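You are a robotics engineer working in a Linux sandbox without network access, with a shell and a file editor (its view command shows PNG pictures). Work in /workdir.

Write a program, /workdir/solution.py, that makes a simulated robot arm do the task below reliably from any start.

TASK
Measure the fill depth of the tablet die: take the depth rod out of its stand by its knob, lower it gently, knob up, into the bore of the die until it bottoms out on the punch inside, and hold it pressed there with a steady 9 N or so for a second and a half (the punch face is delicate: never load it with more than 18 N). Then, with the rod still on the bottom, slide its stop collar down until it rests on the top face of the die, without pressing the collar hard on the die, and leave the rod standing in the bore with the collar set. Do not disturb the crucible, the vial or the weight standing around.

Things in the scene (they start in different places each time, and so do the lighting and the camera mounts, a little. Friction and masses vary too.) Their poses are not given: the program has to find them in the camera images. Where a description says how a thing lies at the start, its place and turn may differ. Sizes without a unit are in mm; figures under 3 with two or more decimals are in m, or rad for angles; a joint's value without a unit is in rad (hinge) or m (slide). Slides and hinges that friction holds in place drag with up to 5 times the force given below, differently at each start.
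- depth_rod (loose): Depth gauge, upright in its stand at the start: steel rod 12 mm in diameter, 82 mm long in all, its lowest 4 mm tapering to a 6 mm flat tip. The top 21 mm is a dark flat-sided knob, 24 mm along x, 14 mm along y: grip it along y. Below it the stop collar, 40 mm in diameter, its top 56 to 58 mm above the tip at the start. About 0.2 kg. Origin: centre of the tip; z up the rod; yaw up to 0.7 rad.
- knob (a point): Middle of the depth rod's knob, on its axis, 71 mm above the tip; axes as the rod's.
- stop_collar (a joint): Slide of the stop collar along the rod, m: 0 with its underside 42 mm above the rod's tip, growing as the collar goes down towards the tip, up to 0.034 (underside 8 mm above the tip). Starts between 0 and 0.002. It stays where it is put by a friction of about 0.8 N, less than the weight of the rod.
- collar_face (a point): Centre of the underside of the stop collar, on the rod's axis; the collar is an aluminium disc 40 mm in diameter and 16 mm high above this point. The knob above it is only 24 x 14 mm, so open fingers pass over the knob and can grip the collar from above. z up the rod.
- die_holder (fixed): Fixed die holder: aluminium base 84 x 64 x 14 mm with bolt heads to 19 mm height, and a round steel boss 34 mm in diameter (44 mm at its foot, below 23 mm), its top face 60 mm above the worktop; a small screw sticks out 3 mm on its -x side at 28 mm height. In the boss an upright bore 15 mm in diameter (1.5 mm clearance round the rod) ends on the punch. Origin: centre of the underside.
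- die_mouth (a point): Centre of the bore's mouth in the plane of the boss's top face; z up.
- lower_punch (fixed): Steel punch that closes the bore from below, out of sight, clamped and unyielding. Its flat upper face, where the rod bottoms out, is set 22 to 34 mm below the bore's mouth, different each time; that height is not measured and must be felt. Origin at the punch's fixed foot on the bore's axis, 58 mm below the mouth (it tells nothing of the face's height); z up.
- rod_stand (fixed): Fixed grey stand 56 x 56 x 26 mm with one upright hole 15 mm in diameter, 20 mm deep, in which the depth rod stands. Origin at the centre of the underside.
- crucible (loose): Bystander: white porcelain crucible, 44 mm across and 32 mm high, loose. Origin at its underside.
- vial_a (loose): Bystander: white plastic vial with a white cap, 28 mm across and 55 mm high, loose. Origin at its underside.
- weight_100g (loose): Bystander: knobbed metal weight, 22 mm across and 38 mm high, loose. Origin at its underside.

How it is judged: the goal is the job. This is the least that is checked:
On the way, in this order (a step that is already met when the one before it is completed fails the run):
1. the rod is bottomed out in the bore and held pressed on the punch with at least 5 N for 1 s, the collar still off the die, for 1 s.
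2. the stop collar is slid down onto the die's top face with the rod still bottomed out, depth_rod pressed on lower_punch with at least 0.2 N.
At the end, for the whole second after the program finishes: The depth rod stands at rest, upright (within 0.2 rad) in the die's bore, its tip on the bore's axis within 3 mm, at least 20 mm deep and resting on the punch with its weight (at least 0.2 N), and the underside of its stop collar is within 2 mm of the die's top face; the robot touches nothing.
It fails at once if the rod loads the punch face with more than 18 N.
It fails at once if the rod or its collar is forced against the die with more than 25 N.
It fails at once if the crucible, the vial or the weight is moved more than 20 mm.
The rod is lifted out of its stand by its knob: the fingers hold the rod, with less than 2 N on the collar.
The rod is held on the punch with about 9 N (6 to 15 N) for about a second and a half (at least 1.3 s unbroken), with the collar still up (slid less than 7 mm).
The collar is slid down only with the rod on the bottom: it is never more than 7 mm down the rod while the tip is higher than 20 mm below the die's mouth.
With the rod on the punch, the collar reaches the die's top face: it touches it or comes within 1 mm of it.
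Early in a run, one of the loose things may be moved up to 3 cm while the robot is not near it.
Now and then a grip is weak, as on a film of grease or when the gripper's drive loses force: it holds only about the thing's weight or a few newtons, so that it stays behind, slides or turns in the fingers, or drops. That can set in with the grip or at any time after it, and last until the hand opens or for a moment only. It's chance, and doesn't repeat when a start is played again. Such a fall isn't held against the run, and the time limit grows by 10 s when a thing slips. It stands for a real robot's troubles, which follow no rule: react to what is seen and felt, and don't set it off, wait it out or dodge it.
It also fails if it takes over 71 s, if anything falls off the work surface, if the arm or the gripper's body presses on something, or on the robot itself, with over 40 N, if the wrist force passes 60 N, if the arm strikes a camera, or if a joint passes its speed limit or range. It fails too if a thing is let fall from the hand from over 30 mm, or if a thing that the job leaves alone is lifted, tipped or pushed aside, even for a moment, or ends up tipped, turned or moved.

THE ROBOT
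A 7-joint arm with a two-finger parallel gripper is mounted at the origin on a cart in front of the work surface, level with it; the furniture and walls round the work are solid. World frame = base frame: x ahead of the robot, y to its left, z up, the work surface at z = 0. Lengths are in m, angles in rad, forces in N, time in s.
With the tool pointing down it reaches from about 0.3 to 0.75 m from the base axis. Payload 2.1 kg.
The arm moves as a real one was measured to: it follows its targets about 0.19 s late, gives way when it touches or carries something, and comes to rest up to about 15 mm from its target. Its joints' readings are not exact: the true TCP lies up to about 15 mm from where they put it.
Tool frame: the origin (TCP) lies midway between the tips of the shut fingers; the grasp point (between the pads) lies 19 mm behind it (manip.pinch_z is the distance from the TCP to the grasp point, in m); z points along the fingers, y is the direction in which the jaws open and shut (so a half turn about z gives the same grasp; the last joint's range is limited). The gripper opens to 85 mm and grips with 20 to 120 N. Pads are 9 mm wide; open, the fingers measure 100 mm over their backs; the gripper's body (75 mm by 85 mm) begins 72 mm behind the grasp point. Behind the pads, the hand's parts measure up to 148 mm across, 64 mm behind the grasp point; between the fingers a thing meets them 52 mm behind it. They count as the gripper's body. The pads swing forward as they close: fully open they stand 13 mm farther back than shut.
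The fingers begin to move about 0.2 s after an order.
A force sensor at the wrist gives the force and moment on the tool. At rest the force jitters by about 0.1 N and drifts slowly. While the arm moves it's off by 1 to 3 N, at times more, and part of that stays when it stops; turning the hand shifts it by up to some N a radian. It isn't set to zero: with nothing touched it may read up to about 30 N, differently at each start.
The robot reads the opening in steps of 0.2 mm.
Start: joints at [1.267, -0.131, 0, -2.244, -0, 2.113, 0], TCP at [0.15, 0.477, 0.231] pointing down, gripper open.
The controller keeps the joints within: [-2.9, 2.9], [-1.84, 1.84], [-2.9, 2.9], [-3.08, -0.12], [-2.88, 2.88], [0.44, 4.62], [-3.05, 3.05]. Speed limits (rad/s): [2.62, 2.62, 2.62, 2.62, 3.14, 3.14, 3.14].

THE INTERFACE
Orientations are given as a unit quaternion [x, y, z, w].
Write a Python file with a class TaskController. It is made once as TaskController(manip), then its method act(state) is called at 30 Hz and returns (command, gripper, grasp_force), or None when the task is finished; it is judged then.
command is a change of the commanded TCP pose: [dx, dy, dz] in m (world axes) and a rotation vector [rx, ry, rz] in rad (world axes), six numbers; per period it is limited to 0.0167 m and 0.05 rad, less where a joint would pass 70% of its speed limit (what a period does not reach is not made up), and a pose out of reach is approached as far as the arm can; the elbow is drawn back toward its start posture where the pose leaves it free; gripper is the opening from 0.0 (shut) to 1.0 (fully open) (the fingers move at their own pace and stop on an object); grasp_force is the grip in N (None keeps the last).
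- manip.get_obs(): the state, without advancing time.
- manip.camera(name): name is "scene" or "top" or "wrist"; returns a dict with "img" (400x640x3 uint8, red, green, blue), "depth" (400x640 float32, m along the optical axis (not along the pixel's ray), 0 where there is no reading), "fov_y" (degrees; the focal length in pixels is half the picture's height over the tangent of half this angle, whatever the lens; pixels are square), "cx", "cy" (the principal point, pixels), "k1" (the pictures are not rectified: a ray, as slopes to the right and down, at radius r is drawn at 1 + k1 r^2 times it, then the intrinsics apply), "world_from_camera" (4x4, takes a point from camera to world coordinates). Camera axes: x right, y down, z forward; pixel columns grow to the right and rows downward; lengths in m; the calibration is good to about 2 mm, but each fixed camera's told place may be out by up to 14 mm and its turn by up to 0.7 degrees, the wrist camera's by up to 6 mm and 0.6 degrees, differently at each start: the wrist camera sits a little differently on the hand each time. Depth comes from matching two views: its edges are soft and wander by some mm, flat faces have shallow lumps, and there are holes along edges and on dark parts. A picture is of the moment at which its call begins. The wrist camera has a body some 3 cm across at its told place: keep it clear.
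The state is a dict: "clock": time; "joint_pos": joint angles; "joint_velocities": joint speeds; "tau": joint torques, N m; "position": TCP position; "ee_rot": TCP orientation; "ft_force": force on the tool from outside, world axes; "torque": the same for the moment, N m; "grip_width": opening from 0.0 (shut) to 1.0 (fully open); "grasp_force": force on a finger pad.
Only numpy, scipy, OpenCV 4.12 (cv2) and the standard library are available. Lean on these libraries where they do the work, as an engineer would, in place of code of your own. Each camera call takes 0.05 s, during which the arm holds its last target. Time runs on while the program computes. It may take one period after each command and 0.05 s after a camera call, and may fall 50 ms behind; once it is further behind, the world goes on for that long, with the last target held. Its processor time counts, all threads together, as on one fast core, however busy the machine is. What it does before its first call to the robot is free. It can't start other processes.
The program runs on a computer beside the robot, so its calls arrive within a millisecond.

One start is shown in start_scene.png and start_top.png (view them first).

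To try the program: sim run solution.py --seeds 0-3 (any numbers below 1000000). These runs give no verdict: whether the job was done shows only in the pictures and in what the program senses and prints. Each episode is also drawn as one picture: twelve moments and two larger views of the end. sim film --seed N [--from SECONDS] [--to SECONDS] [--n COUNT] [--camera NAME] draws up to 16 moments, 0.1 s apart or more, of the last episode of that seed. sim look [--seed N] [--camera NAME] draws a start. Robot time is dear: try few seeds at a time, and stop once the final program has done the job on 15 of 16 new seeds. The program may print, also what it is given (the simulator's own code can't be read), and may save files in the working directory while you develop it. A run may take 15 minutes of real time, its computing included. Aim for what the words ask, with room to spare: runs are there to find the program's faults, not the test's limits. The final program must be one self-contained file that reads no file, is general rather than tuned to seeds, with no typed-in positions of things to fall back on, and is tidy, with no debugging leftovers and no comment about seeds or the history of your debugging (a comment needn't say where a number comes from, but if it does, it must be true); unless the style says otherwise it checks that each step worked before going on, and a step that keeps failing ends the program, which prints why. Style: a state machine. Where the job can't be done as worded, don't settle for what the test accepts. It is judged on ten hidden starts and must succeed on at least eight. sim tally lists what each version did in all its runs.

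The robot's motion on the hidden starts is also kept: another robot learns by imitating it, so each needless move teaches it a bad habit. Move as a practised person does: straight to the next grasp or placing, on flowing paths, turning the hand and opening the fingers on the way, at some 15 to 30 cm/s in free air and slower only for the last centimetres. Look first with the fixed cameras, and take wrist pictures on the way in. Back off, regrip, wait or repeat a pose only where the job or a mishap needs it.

View /workdir/start_scene.png

View /workdir/start_top.png

```bash
cd /workdir; ls -la; sim --help; sim run --help; sim look --help; sim film --help; python3 -V; nproc
```

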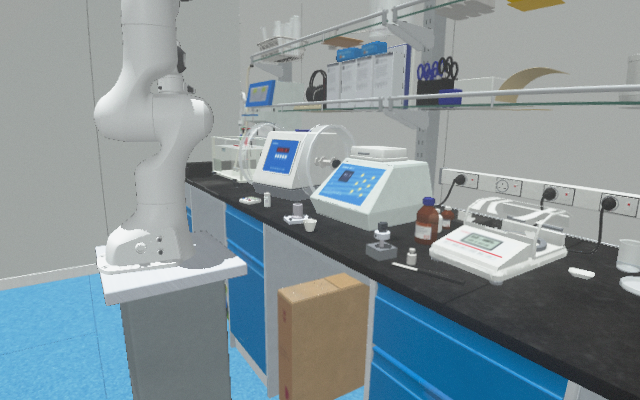

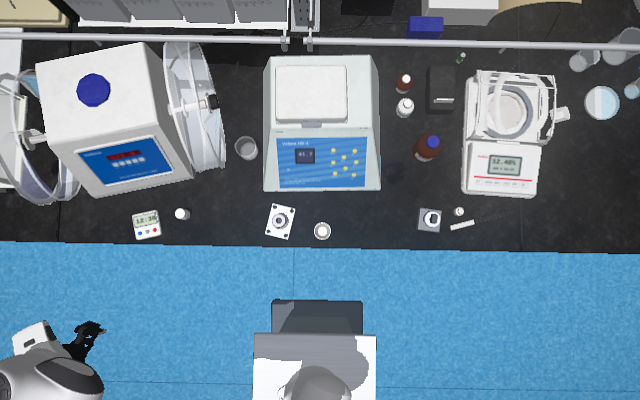

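```text
total 732
drwxr-xr-x  3 agent agent   4096 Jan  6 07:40 .
drwxr-xr-x 23 root  root    4096 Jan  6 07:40 ..
drwxr-xr-x  2 agent agent   4096 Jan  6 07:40 pics
-rw-r--r--  1 agent agent 388552 Jan  1  1970 start_scene.png
-rw-r--r--  1 agent agent 346334 Jan  1  1970 start_top.png
usage: sim [-h] {run,look,film,tally} ...

positional arguments:
  {run,look,film,tally}

options:
  -h, --help            show this help message and exit
usage: sim run [-h] [--seeds SEEDS] [--film] program

positional arguments:
  program

options:
  -h, --help     show this help message and exit
  --seeds SEEDS
  --film
usage: sim look [-h] [--seed SEED] [--camera CAMERA]

options:
  -h, --help       show this help message and exit
  --seed SEED
  --camera CAMERA
usage: sim film [-h] [--seed SEED] [--from START] [--to STOP] [--n N]
                [--camera CAMERA]

options:
  -h, --help       show this help message and exit
  --seed SEED
  --from START
  --to STOP
  --n N
  --camera CAMERA
Python 3.13.15
4
```

```bash
cd /workdir; mkdir -p data; cat > probe.py <<'E'
import numpy as np, pickle, time, os
class TaskController:
    def __init__(s, manip):
        s.m=manip
        print([a for a in dir(manip) if not a.startswith('_')], manip.pinch_z)
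    def act(s, st):
        d={n:s.m.camera(n) for n in ('scene','top','wrist')}
        d['top2']=s.m.camera('top')
        d['st']=st
        print(st)
        n=len([f for f in os.listdir('data') if f.startswith('start')])
        pickle.dump(d,open(f'data/start{n}_{time.time_ns()%10000}.pkl','wb'))
        for n in ('scene','top','wrist'):
            print(n,{k:v for k,v in d[n].items() if k not in('img','depth')})
        return None
E
sim run probe.py --seeds 0-3; ls data pics; sim tally
```

```text
seed 0: ran (1.5 s)
  peaks (forces smoothed over 0.04 s; joint_speed as a share of its limit): {'wrist_N': 0.03, 'joint_speed': 0.0}
  printed:
    ['MotionError', 'camera', 'get_obs', 'pinch_z'] 0.0187
    {'clock': 0.0, 'joint_pos': array([ 1.26697253e+00, -1.31392193e-01,  5.27749720e-05, -2.24485881e+00,
           -1.83452255e-07,  2.11248916e+00,  5.19419143e-05]), 'joint_velocities': array([-1.33503870e-03, -4.42503225e-05, -9.21995471e-04,  2.78842691e-04,
            8.11104501e-04,  1.45893591e-03,  1.24572076e-04]), 'tau': array([ -0.03094555, -26.40500456,  -0.13949431,  23.21250037,
             0.67592955,   2.38248291,   0.07777512]), 'position': array([0.14942169, 0.47666208, 0.23091349]), 'ee_rot': array([ 8.05968452e-01,  5.91958289e-01, -3.91791919e-04,  2.92177131e-04]), 'ft_force': array([  3.41924032,   6.48014387, -10.84839509]), 'torque': array([ 0.17000846, -0.21054234, -0.07527155]), 'grasp_force': 0.0, 'grip_width': 0.9991803278688525}
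    scene {'fov_y': 57.77776950384447, 'cx': 322.4371213201836, 'cy': 201.26837173663853, 'k1': -0.05934977960544555, 'world_from_camera': array([[ 0.81555368, -0.15326981,  0.55801484, -0.16844803],
           [-0.5774941 , -0.15382487,  0.80177209, -0.91337834],
           [-0.0370509 , -0.97613845, -0.21396485,  0.32223138],
           [ 0.        ,  0.        ,  0.        ,  1.        ]])}
    top {'fov_y': 41.1291663897954, 'cx': 319.47854886004785, 'cy': 202.04901782803492, 'k1': -0.014515096759404924, 'world_from_camera': array([[-3.00839841e-03, -9.97131731e-01,  7.56257888e-02,
             3.82235321e-01],
           [-9.99995002e-01,  2.92627903e-03, -1.19665131e-03,
             2.20759079e-02],
           [ 9.71916831e-04, -7.56290109e-02, -9.97135552e-01,
             1.38888821e+00],
           [ 0.00000000e+00,  0.00000000e+00,  0.00000000e+00,
             1.00000000e+00]])}
    wrist {'fov_y': 63.0197451006495, 'cx': 323.42512050374955, 'cy': 197.52673632076485, 'k1': 0.004662486731399475, 'world_from_camera': array([[-9.54502750e-01,  2.89088651e-01,  7.31590809e-02,
             1.11185357e-01],
           [ 2.98201222e-01,  9.25928362e-01,  2.31803149e-01,
             4.16119777e-01],
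           [-7.28408243e-04,  2.43072870e-01, -9.70007757e-01,
             4.04057770e-01],
           [ 0.00000000e+00,  0.00000000e+00,  0.00000000e+00,
             1.00000000e+00]])}
seed 1: ran (1.5 s)
  peaks (forces smoothed over 0.04 s; joint_speed as a share of its limit): {'wrist_N': 0.03, 'joint_speed': 0.0}
  printed:
    ['MotionError', 'camera', 'get_obs', 'pinch_z'] 0.0187
    {'clock': 0.0, 'joint_pos': array([ 1.26700594e+00, -1.31361577e-01,  6.18570463e-06, -2.24489206e+00,
            9.25366280e-06,  2.11257752e+00, -1.40897975e-05]), 'joint_velocities': array([-0.00115037,  0.00042475,  0.00148743,  0.00137136,  0.00096963,
            0.00050034,  0.00048638]), 'tau': array([ -0.02657596, -26.37249063,  -0.12386367,  23.25120457,
             0.70489254,   2.39497054,   0.07726604]), 'position': array([0.14942801, 0.47666962, 0.23089068]), 'ee_rot': array([ 8.05954136e-01,  5.91977790e-01, -3.86131781e-04,  2.79194405e-04]), 'ft_force': array([ 0.93968398, -6.24304548, -2.79916819]), 'torque': array([-0.06744147,  0.00761265, -0.06683742]), 'grasp_force': 0.0, 'grip_width': 0.9991803278688525}
    scene {'fov_y': 57.77776950384447, 'cx': 322.4371213201836, 'cy': 201.26837173663853, 'k1': -0.05934977960544555, 'world_from_camera': array([[ 0.81669689, -0.12884157,  0.56249981, -0.14881601],
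           [-0.57705391, -0.17580301,  0.79756008, -0.89265673],
           [-0.00386974, -0.97595756, -0.21792631,  0.31723884],
           [ 0.        ,  0.        ,  0.        ,  1.        ]])}
    top {'fov_y': 41.1291663897954, 'cx': 319.47854886004785, 'cy': 202.04901782803492, 'k1': -0.014515096759404924, 'world_from_camera': array([[-1.90058723e-02, -9.98477533e-01,  5.17821753e-02,
             3.72117340e-01],
           [-9.99819332e-01,  1.89657429e-02, -1.26627357e-03,
             1.44051880e-02],
           [ 2.82258291e-04, -5.17968866e-02, -9.98657600e-01,
             1.37805250e+00],
           [ 0.00000000e+00,  0.00000000e+00,  0.00000000e+00,
             1.00000000e+00]])}
    wrist {'fov_y': 63.0197451006495, 'cx': 323.42512050374955, 'cy': 197.52673632076485, 'k1': 0.004662486731399475, 'world_from_camera': array([[-9.54502750e-01,  2.89088651e-01,  7.31590809e-02,
             1.11176144e-01],
           [ 2.98201222e-01,  9.25928362e-01,  2.31803149e-01,
             4.16123790e-01],
           [-7.28408243e-04,  2.43072870e-01, -9.70007757e-01,
             4.04065257e-01],
           [ 0.00000000e+00,  0.00000000e+00,  0.00000000e+00,
             1.00000000e+00]])}
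seed 2: ran (1.5 s)
  peaks (forces smoothed over 0.04 s; joint_speed as a share of its limit): {'wrist_N': 0.03, 'joint_speed': 0.0}
  printed:
    ['MotionError', 'camera', 'get_obs', 'pinch_z'] 0.0187
    {'clock': 0.0, 'joint_pos': array([ 1.26705090e+00, -1.31360433e-01,  2.76718448e-05, -2.24486192e+00,
           -2.70925369e-05,  2.11260432e+00,  8.17408232e-06]), 'joint_velocities': array([ 7.15087788e-04,  9.28628374e-04,  8.80723360e-04, -6.41837868e-04,
            8.13730630e-04, -1.44043445e-04,  9.60040546e-05]), 'tau': array([ -0.03153212, -26.40233473,  -0.17245831,  23.21214572,
             0.68483708,   2.38468958,   0.04260616]), 'position': array([0.14941019, 0.47669693, 0.2309063 ]), 'ee_rot': array([ 8.05935569e-01,  5.92003088e-01, -3.53587268e-04,  2.76375146e-04]), 'ft_force': array([-0.25646702, -2.32527172, -9.32718691]), 'torque': array([ 0.07416417,  0.13768272, -0.03854218]), 'grasp_force': 0.0, 'grip_width': 0.9991803278688525}
    scene {'fov_y': 57.77776950384447, 'cx': 322.4371213201836, 'cy': 201.26837173663853, 'k1': -0.05934977960544555, 'world_from_camera': array([[ 0.8185706 , -0.12651688,  0.56029961, -0.17567656],
           [-0.57440497, -0.18208022,  0.79806373, -0.90723248],
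           [ 0.00105095, -0.97511039, -0.22171744,  0.32289181],
           [ 0.        ,  0.        ,  0.        ,  1.        ]])}
    top {'fov_y': 41.1291663897954, 'cx': 319.47854886004785, 'cy': 202.04901782803492, 'k1': -0.014515096759404924, 'world_from_camera': array([[-0.03064144, -0.9965678 ,  0.07690074,  0.3654024 ],
           [-0.99950427,  0.03110657,  0.00485773,  0.00305478],
           [-0.00723318, -0.07671377, -0.99702692,  1.41585947],
           [ 0.        ,  0.        ,  0.        ,  1.        ]])}
    wrist {'fov_y': 63.0197451006495, 'cx': 323.42512050374955, 'cy': 197.52673632076485, 'k1': 0.004662486731399475, 'world_from_camera': array([[-9.54502750e-01,  2.89088651e-01,  7.31590809e-02,
             1.11172224e-01],
           [ 2.98201222e-01,  9.25928362e-01,  2.31803149e-01,
             4.16128986e-01],
           [-7.28408243e-04,  2.43072870e-01, -9.70007757e-01,
             4.04070804e-01],
           [ 0.00000000e+00,  0.00000000e+00,  0.00000000e+00,
             1.00000000e+00]])}
seed 3: ran (1.5 s)
  peaks (forces smoothed over 0.04 s; joint_speed as a share of its limit): {'wrist_N': 0.03, 'joint_speed': 0.0}
  printed:
    ['MotionError', 'camera', 'get_obs', 'pinch_z'] 0.0187
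    {'clock': 0.0, 'joint_pos': array([ 1.26701850e+00, -1.31366444e-01, -5.69503793e-06, -2.24486572e+00,
            5.42161695e-05,  2.11255992e+00,  1.87083136e-05]), 'joint_velocities': array([ 5.58808868e-05,  1.17787314e-03, -1.25320330e-04, -3.47799215e-04,
            2.01889327e-04, -1.22666704e-03, -6.86854519e-05]), 'tau': array([ 1.47799861e-03, -2.63884502e+01, -1.55483149e-01,  2.31824523e+01,
            6.83991781e-01,  2.40356149e+00,  8.40518330e-02]), 'position': array([0.1494204 , 0.47667879, 0.23090366]), 'ee_rot': array([ 8.05970480e-01,  5.91955542e-01, -3.92504243e-04,  2.59026574e-04]), 'ft_force': array([3.07852771, 0.03691059, 0.38376801]), 'torque': array([-0.00069563, -0.04684506, -0.02902845]), 'grasp_force': 0.0, 'grip_width': 0.9991803278688525}
    scene {'fov_y': 57.77776950384447, 'cx': 322.4371213201836, 'cy': 201.26837173663853, 'k1': -0.05934977960544555, 'world_from_camera': array([[ 0.83122437, -0.09985067,  0.5468966 , -0.16352051],
           [-0.55520453, -0.19958231,  0.80741243, -0.89374961],
           [ 0.02853021, -0.97478036, -0.22133523,  0.32773494],
           [ 0.        ,  0.        ,  0.        ,  1.        ]])}
    top {'fov_y': 41.1291663897954, 'cx': 319.47854886004785, 'cy': 202.04901782803492, 'k1': -0.014515096759404924, 'world_from_camera': array([[-1.21925454e-02, -9.98164781e-01,  5.93162002e-02,
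             3.79721833e-01],
           [-9.99924963e-01,  1.21006111e-02, -1.90886693e-03,
             3.12669128e-03],
           [ 1.18760147e-03, -5.93350232e-02, -9.98237419e-01,
             1.40908870e+00],
           [ 0.00000000e+00,  0.00000000e+00,  0.00000000e+00,
             1.00000000e+00]])}
    wrist {'fov_y': 63.0197451006495, 'cx': 323.42512050374955, 'cy': 197.52673632076485, 'k1': 0.004662486731399475, 'world_from_camera': array([[-9.54502750e-01,  2.89088651e-01,  7.31590809e-02,
             1.11182937e-01],
           [ 2.98201222e-01,  9.25928362e-01,  2.31803149e-01,
             4.16125165e-01],
           [-7.28408243e-04,  2.43072870e-01, -9.70007757e-01,
             4.04062741e-01],
           [ 0.00000000e+00,  0.00000000e+00,  0.00000000e+00,
             1.00000000e+00]])}
4 run
data:
start0_9862.pkl
start1_630.pkl
start2_7961.pkl
start3_5200.pkl

pics:
version 1, probe.py: 4 runs, on seeds 0-3; peak wrist force 0 N, highest fall 0 mm, largest shift of a thing to be left alone 0 mm
The program as it stands hasn't run.
```

```bash
cd /workdir; cat > util.py <<'E'
import numpy as np, cv2, pickle, glob
def rays(c):
    h,w=c['depth'].shape
    f=h/2/np.tan(np.radians(c['fov_y'])/2)
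    u,v=np.meshgrid(np.arange(w),np.arange(h))
    xd=(u-c['cx'])/f; yd=(v-c['cy'])/f
    x,y=xd.copy(),yd.copy()
    for _ in range(6):
        s=1+c['k1']*(x*x+y*y); x=xd/s;y=yd/s
    return np.dstack([x,y,np.ones_like(x)])
def cloud(c):
    T=c['world_from_camera']
    return (rays(c)*c['depth'][...,None])@T[:3,:3].T+T[:3,3]
def hm(c,lo=-.02,hi=.1):
    z=cloud(c)[...,2]
    im=cv2.applyColorMap(np.clip((z-lo)/(hi-lo)*255,0,255).astype(np.uint8),cv2.COLORMAP_TURBO)
    im[c['depth']==0]=0
    return im
E
cat > v.py <<'E'
from util import *
rows=[]
for f in sorted(glob.glob('data/start*')):
    d=pickle.load(open(f,'rb'));c=d['top']
    rows+=[c['img'][170:270,100:540,::-1],hm(c)[170:270,100:540]]
cv2.imwrite('a.png',cv2.resize(np.vstack(rows),None,fx=2.5,fy=2.5,interpolation=cv2.INTER_NEAREST))
rows=[]
for f in sorted(glob.glob('data/start*')):
    d=pickle.load(open(f,'rb'));c=d['scene']
    rows+=[np.hstack([c['img'][170:290,220:480,::-1],hm(c)[170:290,220:480]])]
cv2.imwrite('b.png',cv2.resize(np.vstack(rows),None,fx=3,fy=3,interpolation=cv2.INTER_NEAREST))
cv2.imwrite('c.png',np.vstack([np.hstack([d['wrist']['img'][...,::-1],hm(d['wrist'],-.1,.35)]),np.hstack([d['top']['img'][...,::-1],hm(d['top'],-.05,.5)])]))
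E
python3 v.py
```

View /workdir/a.png

View /workdir/b.png

View /workdir/c.png

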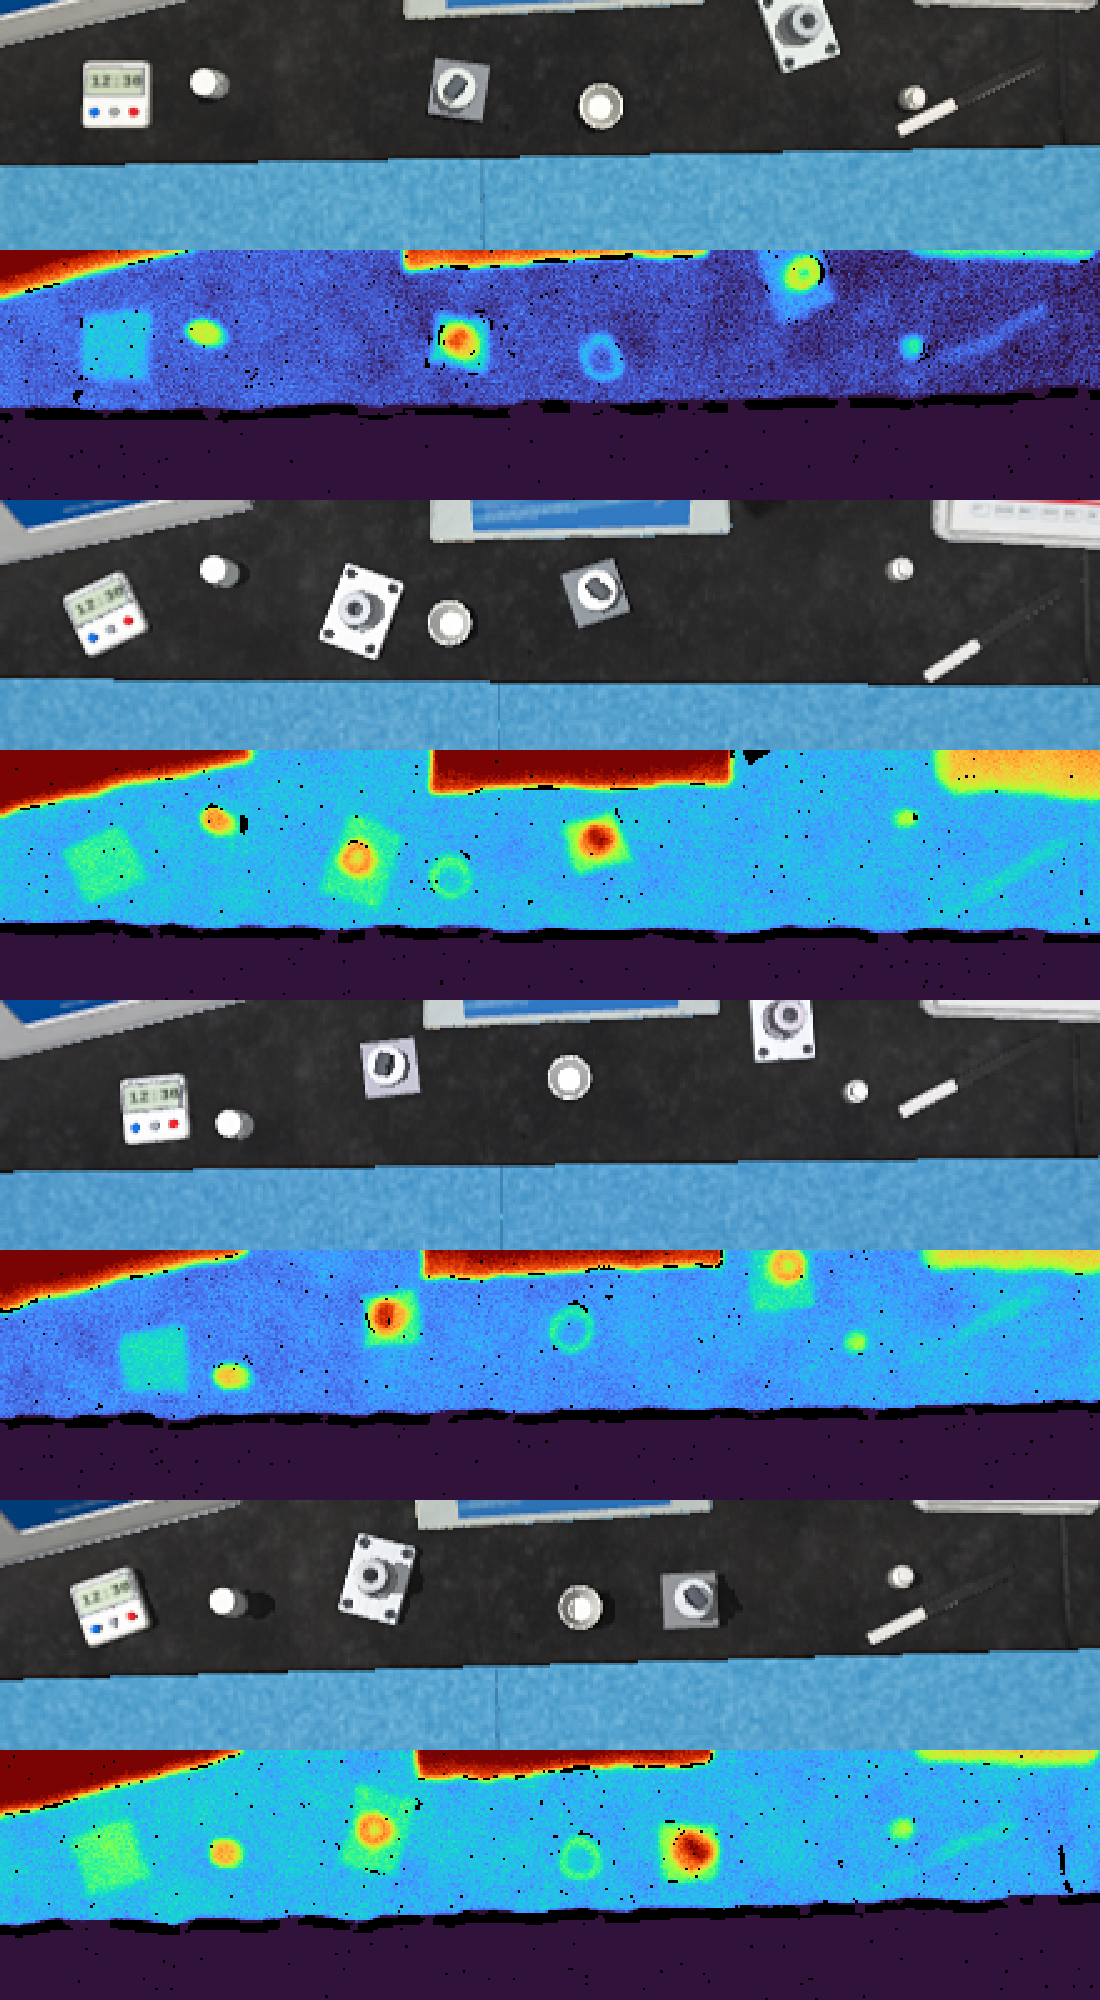

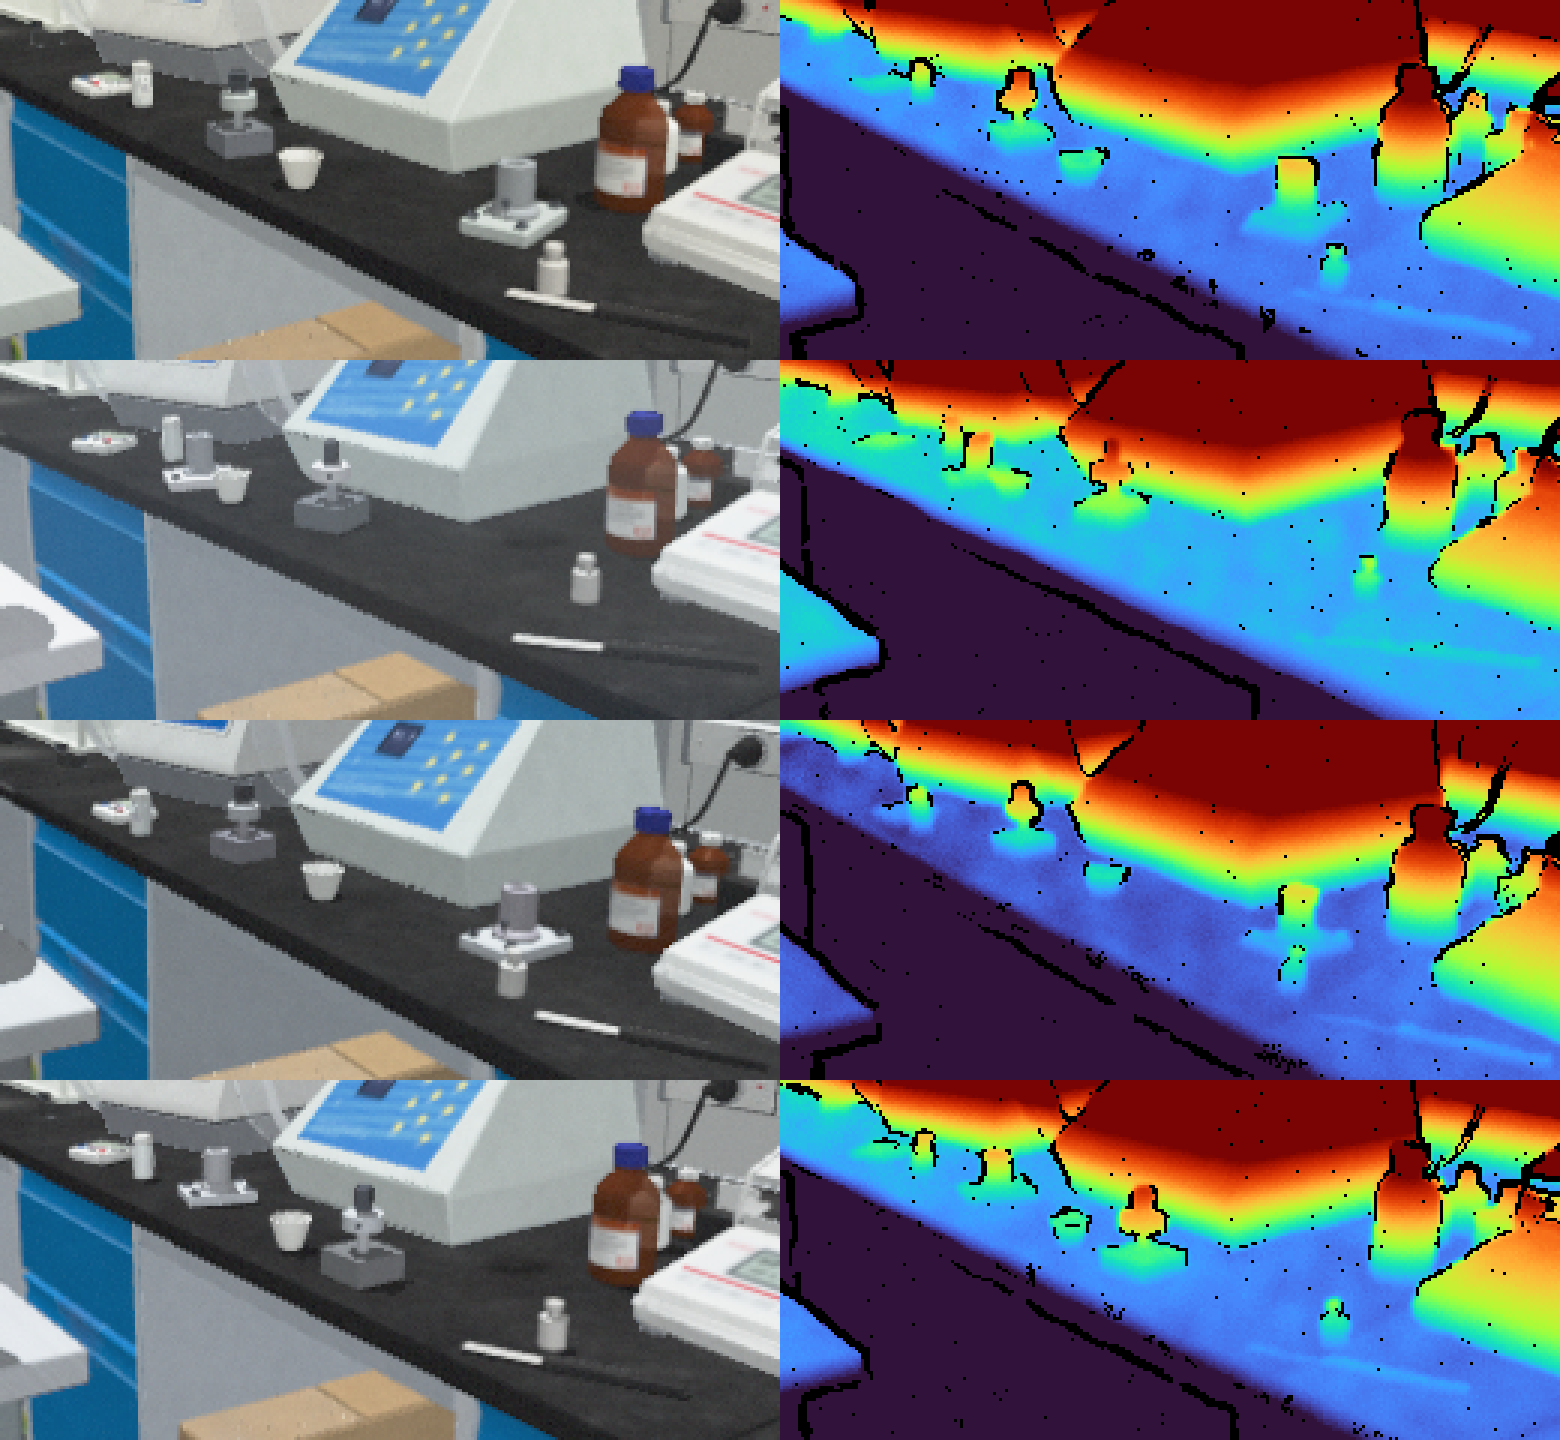

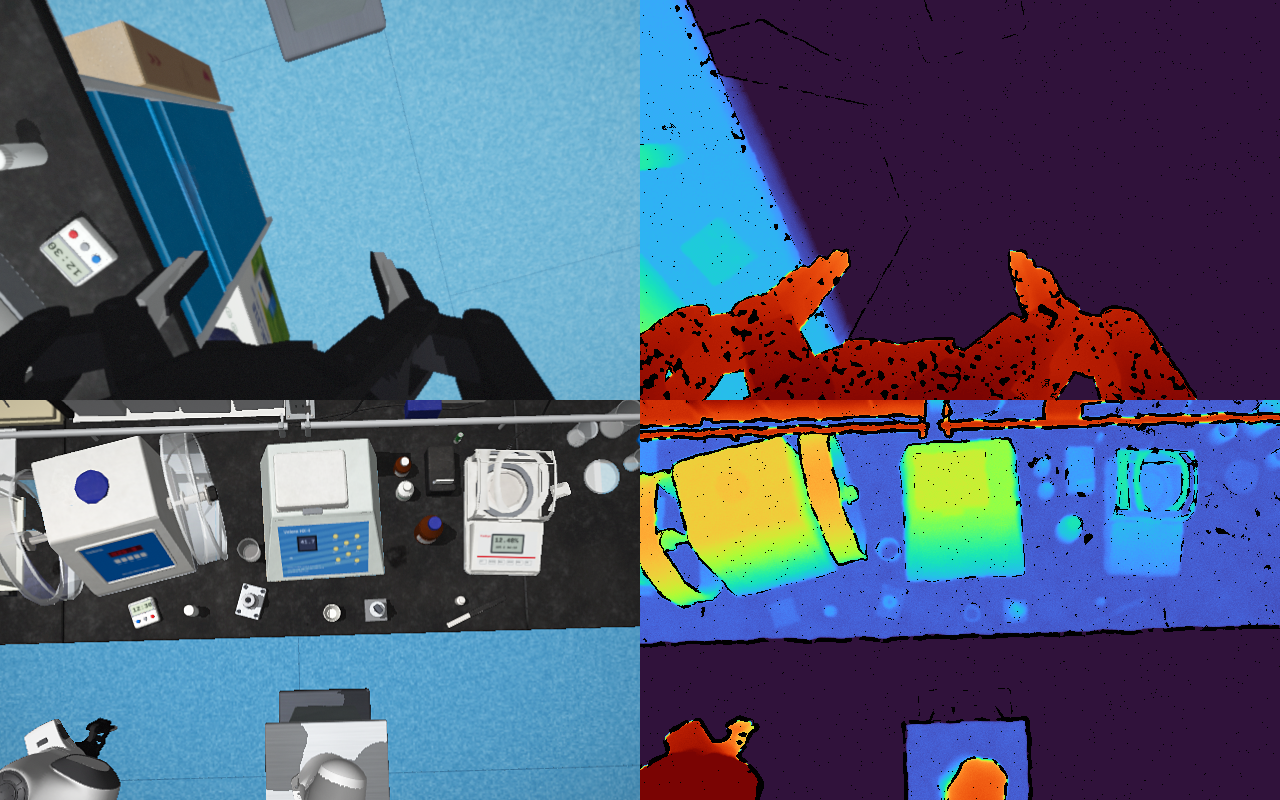

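```bash
cd /workdir; cat > v.py <<'E'
from util import *
from scipy.spatial.transform import Rotation as R
np.set_printoptions(precision=4,suppress=True)
rows=[]
for f in sorted(glob.glob('data/start*')):
    d=pickle.load(open(f,'rb'));c=d['wrist'];st=d['st']
    Rt=R.from_quat(st['ee_rot']).as_matrix();T=c['world_from_camera']
    print(Rt.T@(T[:3,3]-st['position']));print(Rt.T@T[:3,:3])
    P=(cloud(c)-st['position'])@Rt
    im=cv2.applyColorMap(np.clip((P[...,2]+.07)/.08*255,0,255).astype(np.uint8),cv2.COLORMAP_TURBO);im[c['depth']==0]=0
    rows+=[np.hstack([c['img'][235:325,120:230,::-1],c['img'][235:325,350:440,::-1],im[235:325,120:230],im[235:325,350:440]])]
cv2.imwrite('a.png',cv2.resize(np.vstack(rows),None,fx=4,fy=4,interpolation=cv2.INTER_NEAREST))
E
python3 v.py; for s in 10 11 12 13 14 15 16 17 18 19 20 21; do sim look --seed $s --camera top; done; ls pics
```

View /workdir/a.png

```text
[-0.0694 -0.0184 -0.1731]
[[-0.001   0.9698  0.244 ]
 [-1.     -0.0011  0.0005]
 [ 0.0007 -0.244   0.9698]]
[-0.0694 -0.0184 -0.1731]
[[-0.001   0.9698  0.244 ]
 [-1.     -0.0012  0.0005]
 [ 0.0007 -0.244   0.9698]]
[-0.0694 -0.0184 -0.1731]
[[-0.001   0.9698  0.244 ]
 [-1.     -0.0012  0.0005]
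 [ 0.0008 -0.244   0.9698]]
[-0.0694 -0.0184 -0.1731]
[[-0.0009  0.9698  0.2439]
 [-1.     -0.001   0.0005]
 [ 0.0007 -0.2439  0.9698]]
picture: /workdir/pics/look_1.png
picture: /workdir/pics/look_2.png
picture: /workdir/pics/look_3.png
picture: /workdir/pics/look_4.png
picture: /workdir/pics/look_5.png
picture: /workdir/pics/look_6.png
picture: /workdir/pics/look_7.png
picture: /workdir/pics/look_8.png
picture: /workdir/pics/look_9.png
picture: /workdir/pics/look_10.png
picture: /workdir/pics/look_11.png
picture: /workdir/pics/look_12.png
look_1.png
look_10.png
look_11.png
look_12.png
look_2.png
look_3.png
look_4.png
look_5.png
look_6.png
look_7.png
look_8.png
look_9.png
```

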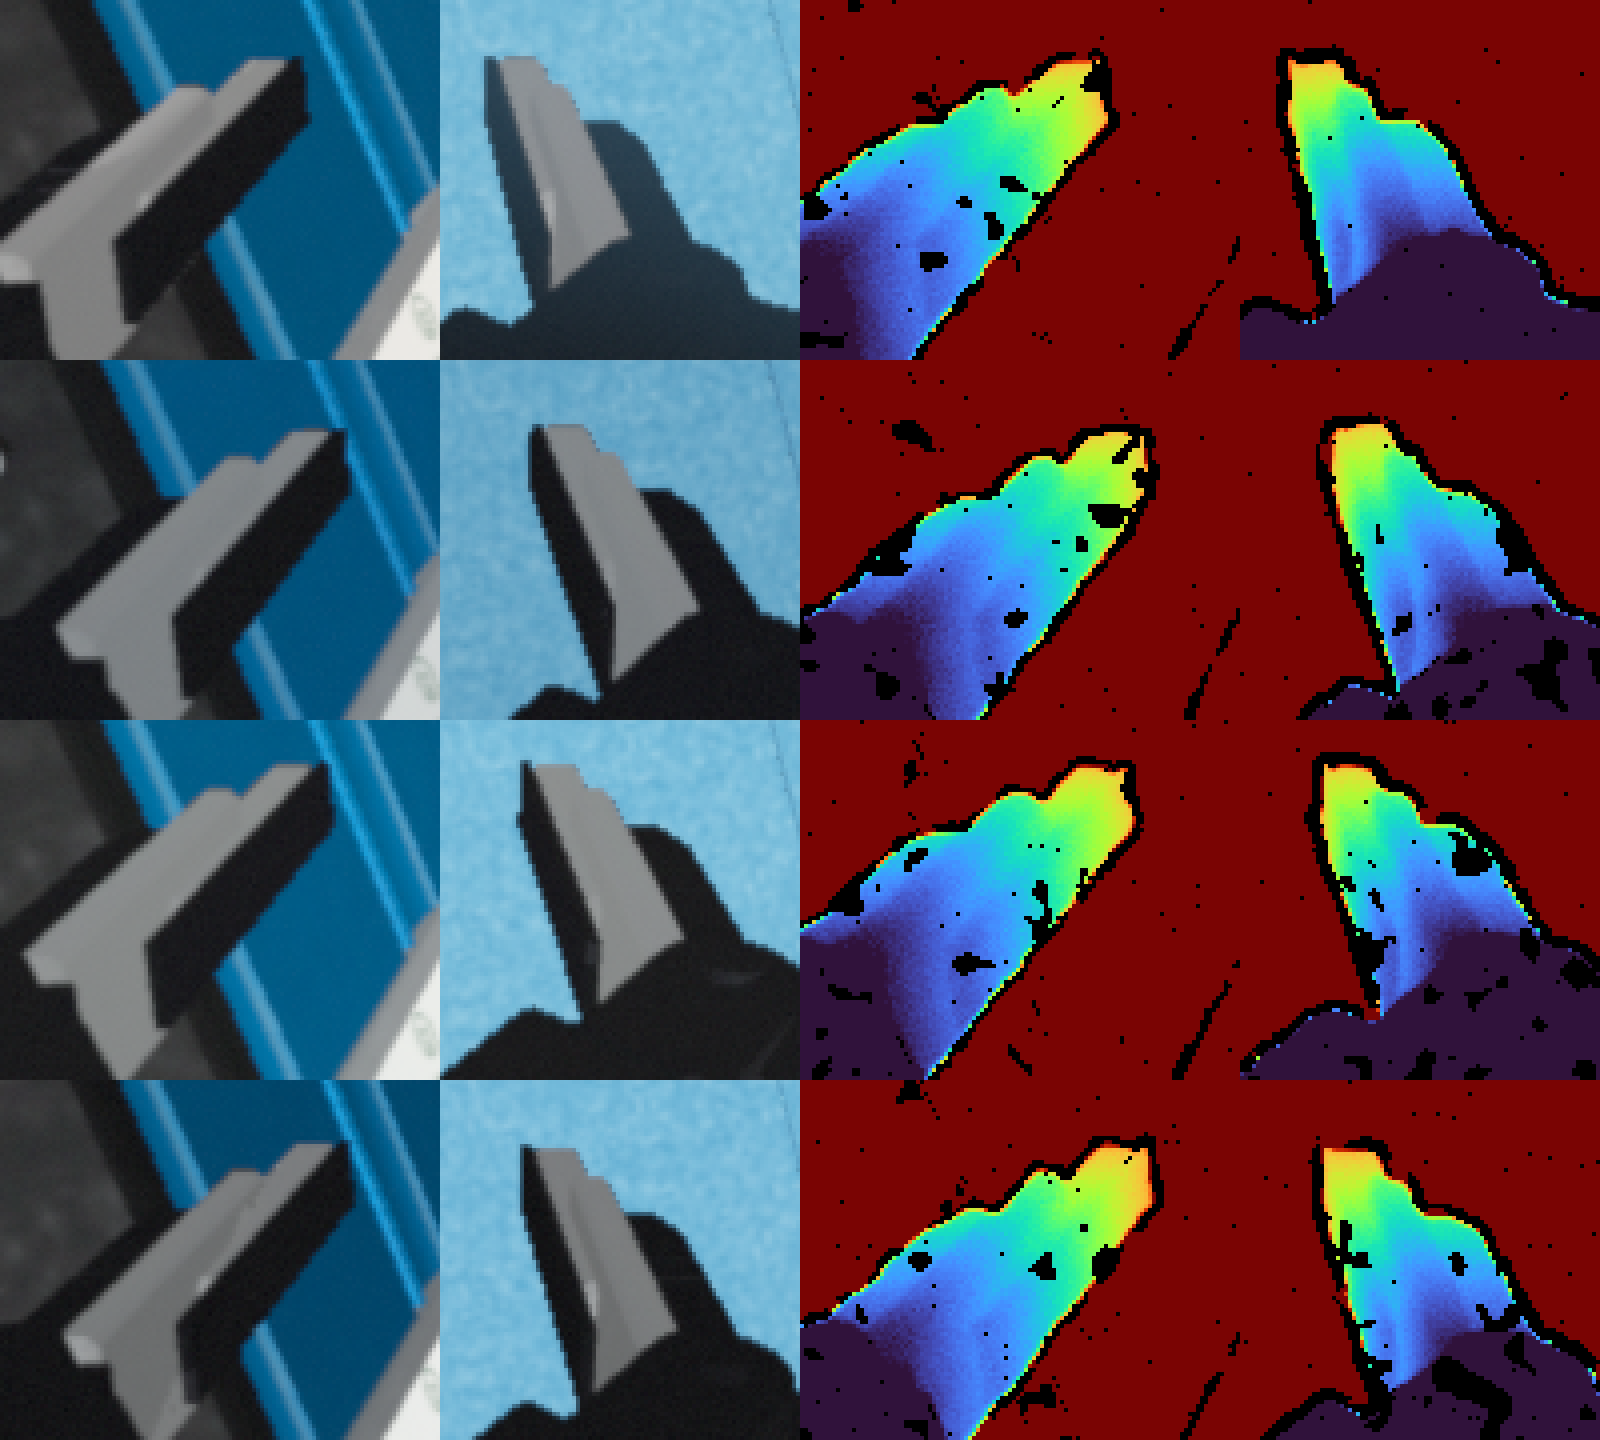

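```bash
cd /workdir; python3 -c "
import cv2,numpy as np
ims=[cv2.imread(f'pics/look_{i}.png') for i in range(1,13)]
print(ims[0].shape)
ims=[i[110:280,100:560] for i in ims]
cv2.imwrite('a.png',cv2.resize(np.vstack([np.hstack(ims[i:i+2]) for i in range(0,12,2)]),None,fx=1.6,fy=1.6))"
```

View /workdir/a.png

```text
(400, 640, 3)
```

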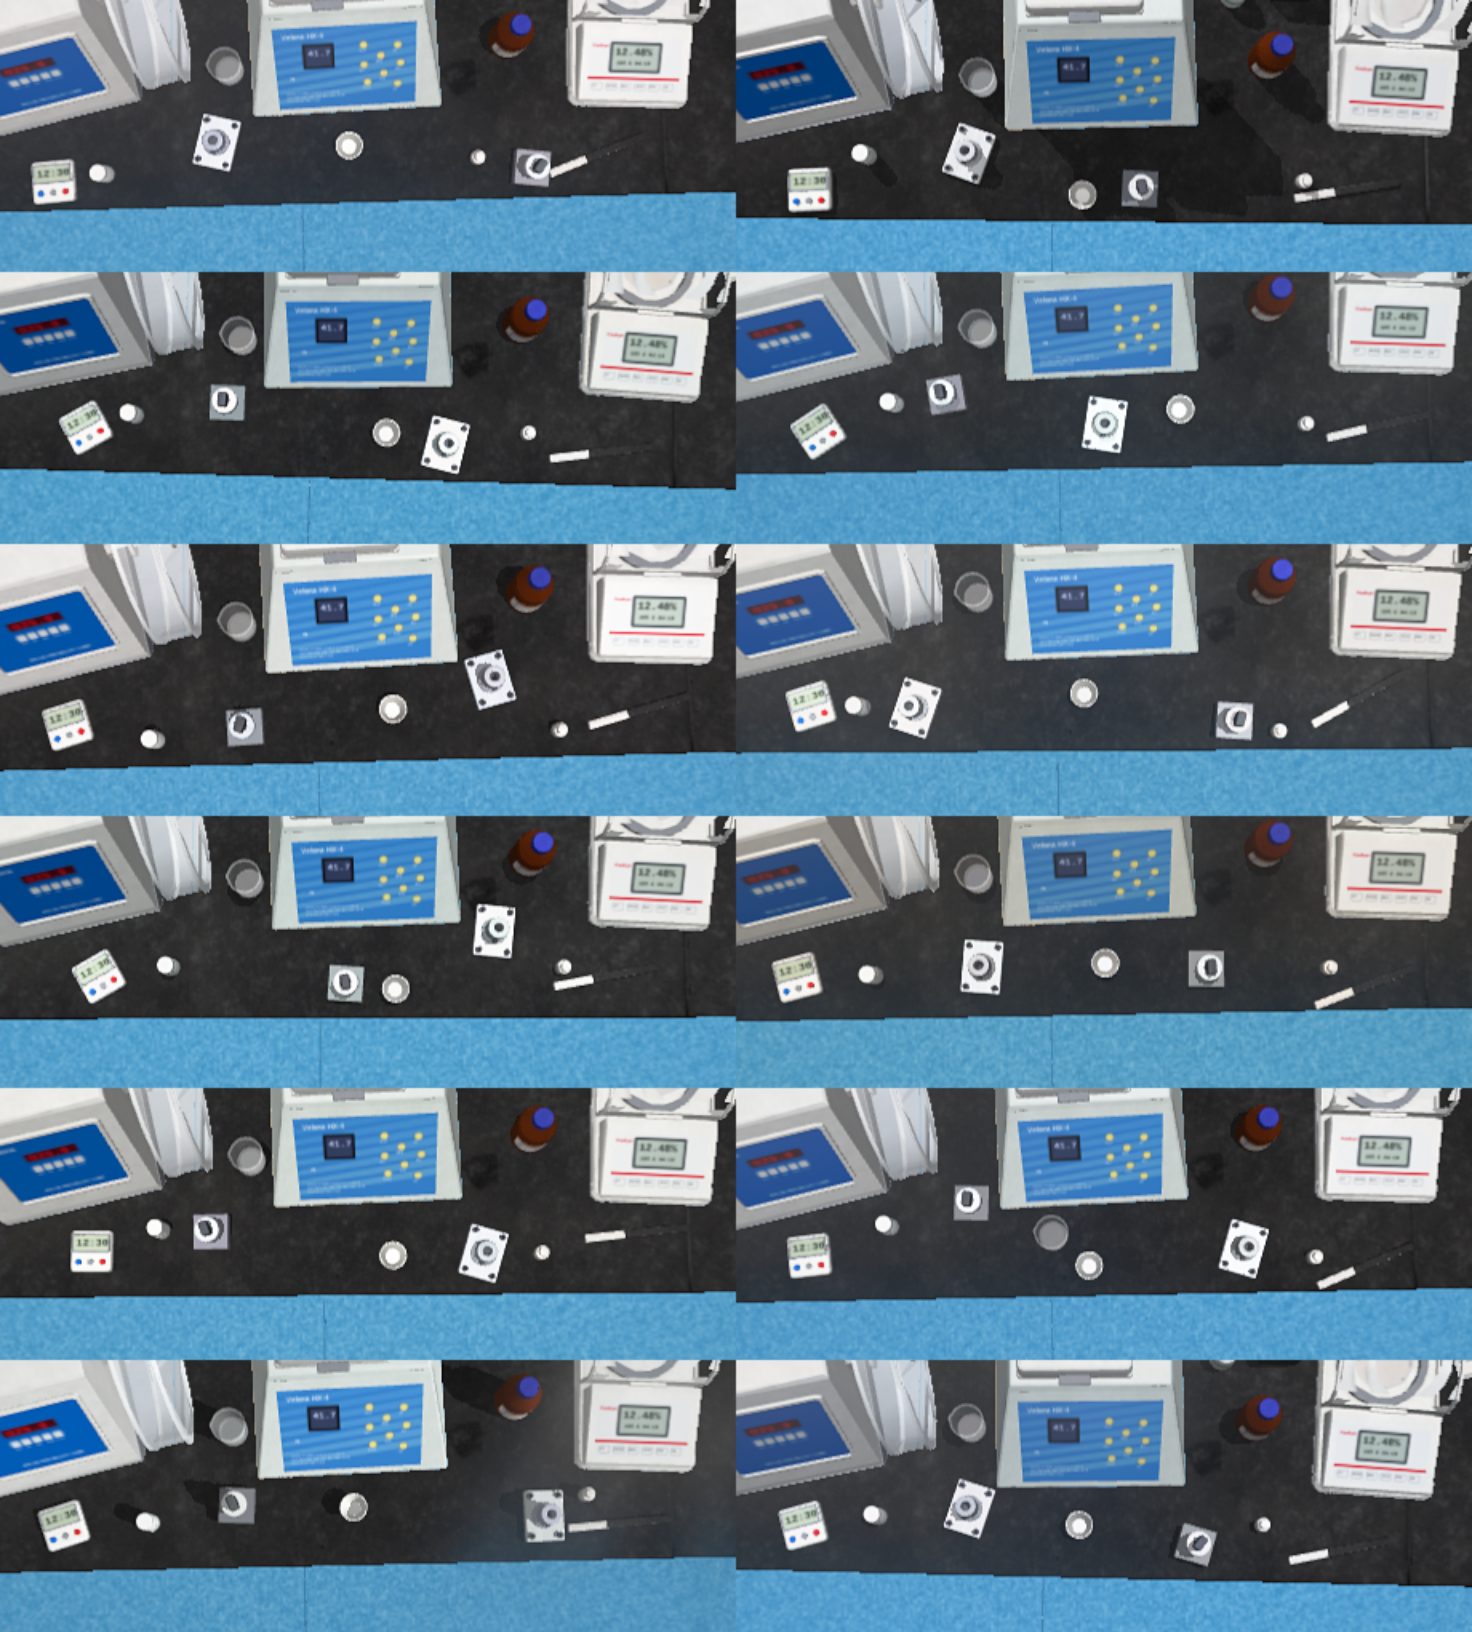

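```bash
cd /workdir; cat > coarse.py <<'E'
import numpy as np, cv2
from scipy import ndimage
from util import rays, cloud
CELL=0.003
def survey(c):
    P=cloud(c)[c['depth']>0]
    r=np.hypot(P[:,0],P[:,1])
    P=P[(P[:,0]>0.25)&(r<0.85)&(P[:,2]>-0.05)]
    S=P[::7]; A=np.c_[S[:,:2],np.ones(len(S))]
    h,e=np.histogram(S[:,2],np.arange(-.04,.041,.004)); pl=np.array([0,0,e[h.argmax()]+.002])
    for tol in (.012,.008,.006,.005):
        k=np.abs(S[:,2]-A@pl)<tol; pl=np.linalg.lstsq(A[k],S[k,2],rcond=None)[0]
    z=P[:,2]-P[:,:2]@pl[:2]-pl[2]
    o=np.array([0.25,-0.85]); ij=((P[:,:2]-o)/CELL).astype(int)
    H=np.full((201,568),-1,np.float32); np.maximum.at(H,(ij[:,0],ij[:,1]),z.astype(np.float32))
    V=(H>-1).astype(np.float32); H=np.clip(H,0,0.12)*V
    g=np.arange(-15,16)*CELL; rr=np.hypot(*np.meshgrid(g,g))
    out={}
    for name,rings in dict(rod=[(0,.007,.083),(.013,.018,.063),(.024,.029,.026),(.041,.046,0)],die=[(.009,.015,.057),(.025,.032,.014),(.036,.041,.011)]).items():
        cost=0
        for a,b,hh in rings:
            K=((rr>=a)&(rr<=b)).astype(np.float32)
            n=cv2.filter2D(V,-1,K)
            cost=cost+(cv2.filter2D(np.abs(H-hh)*V,-1,K)+0.02*0.15*K.sum())/(n+0.15*K.sum())/len(rings)
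        res=[]
        for _ in range(3):
            i,j=np.unravel_index(cost.argmin(),cost.shape)
            res.append((o+(np.array([i,j])+.5)*CELL,float(cost[i,j])*1000))
            cost[max(i-12,0):i+12,max(j-12,0):j+12]=1
        out[name]=res
    return out,pl
if __name__=='__main__':
    import glob,pickle,time
    np.set_printoptions(precision=3,suppress=True)
    for f in sorted(glob.glob('data/start*')):
        d=pickle.load(open(f,'rb'));t=time.time();o,pl=survey(d['top']);print(time.time()-t,pl)
        for k in o:print(k,o[k])
E
python3 coarse.py
```

```text
0.11166691780090332 [-0.002  0.009 -0.009]
rod [(array([0.434, 0.103]), 6.432520225644112), (array([ 0.5  , -0.245]), 15.228956937789917), (array([0.345, 0.013]), 16.75196923315525)]
die [(array([ 0.497, -0.245]), 6.144202314317226), (array([0.434, 0.103]), 10.50230860710144), (array([0.447, 0.364]), 12.349281460046768)]
0.09728527069091797 [-0.004  0.001  0.011]
rod [(array([ 0.474, -0.026]), 6.131046451628208), (array([0.359, 0.106]), 16.844354569911957), (array([ 0.354, -0.641]), 16.875870525836945)]
die [(array([0.456, 0.214]), 6.018286570906639), (array([ 0.474, -0.029]), 10.271367616951466), (array([0.494, 0.358]), 12.623082846403122)]
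0.0897676944732666 [-0.003 -0.008  0.004]
rod [(array([0.477, 0.166]), 6.021731998771429), (array([ 0.53 , -0.242]), 16.334982588887215), (array([0.354, 0.07 ]), 16.759511083364487)]
die [(array([ 0.524, -0.242]), 6.328375544399023), (array([0.474, 0.166]), 11.04885246604681), (array([0.419, 0.331]), 13.184831477701664)]
0.09113407135009766 [0.004 0.004 0.008]
rod [(array([ 0.447, -0.134]), 6.3208844512701035), (array([0.362, 0.168]), 16.743315383791924), (array([0.362, 0.085]), 16.786735504865646)]
die [(array([0.477, 0.19 ]), 6.274768151342869), (array([ 0.45 , -0.131]), 12.518508359789848), (array([0.462, 0.349]), 13.849164359271526)]
```

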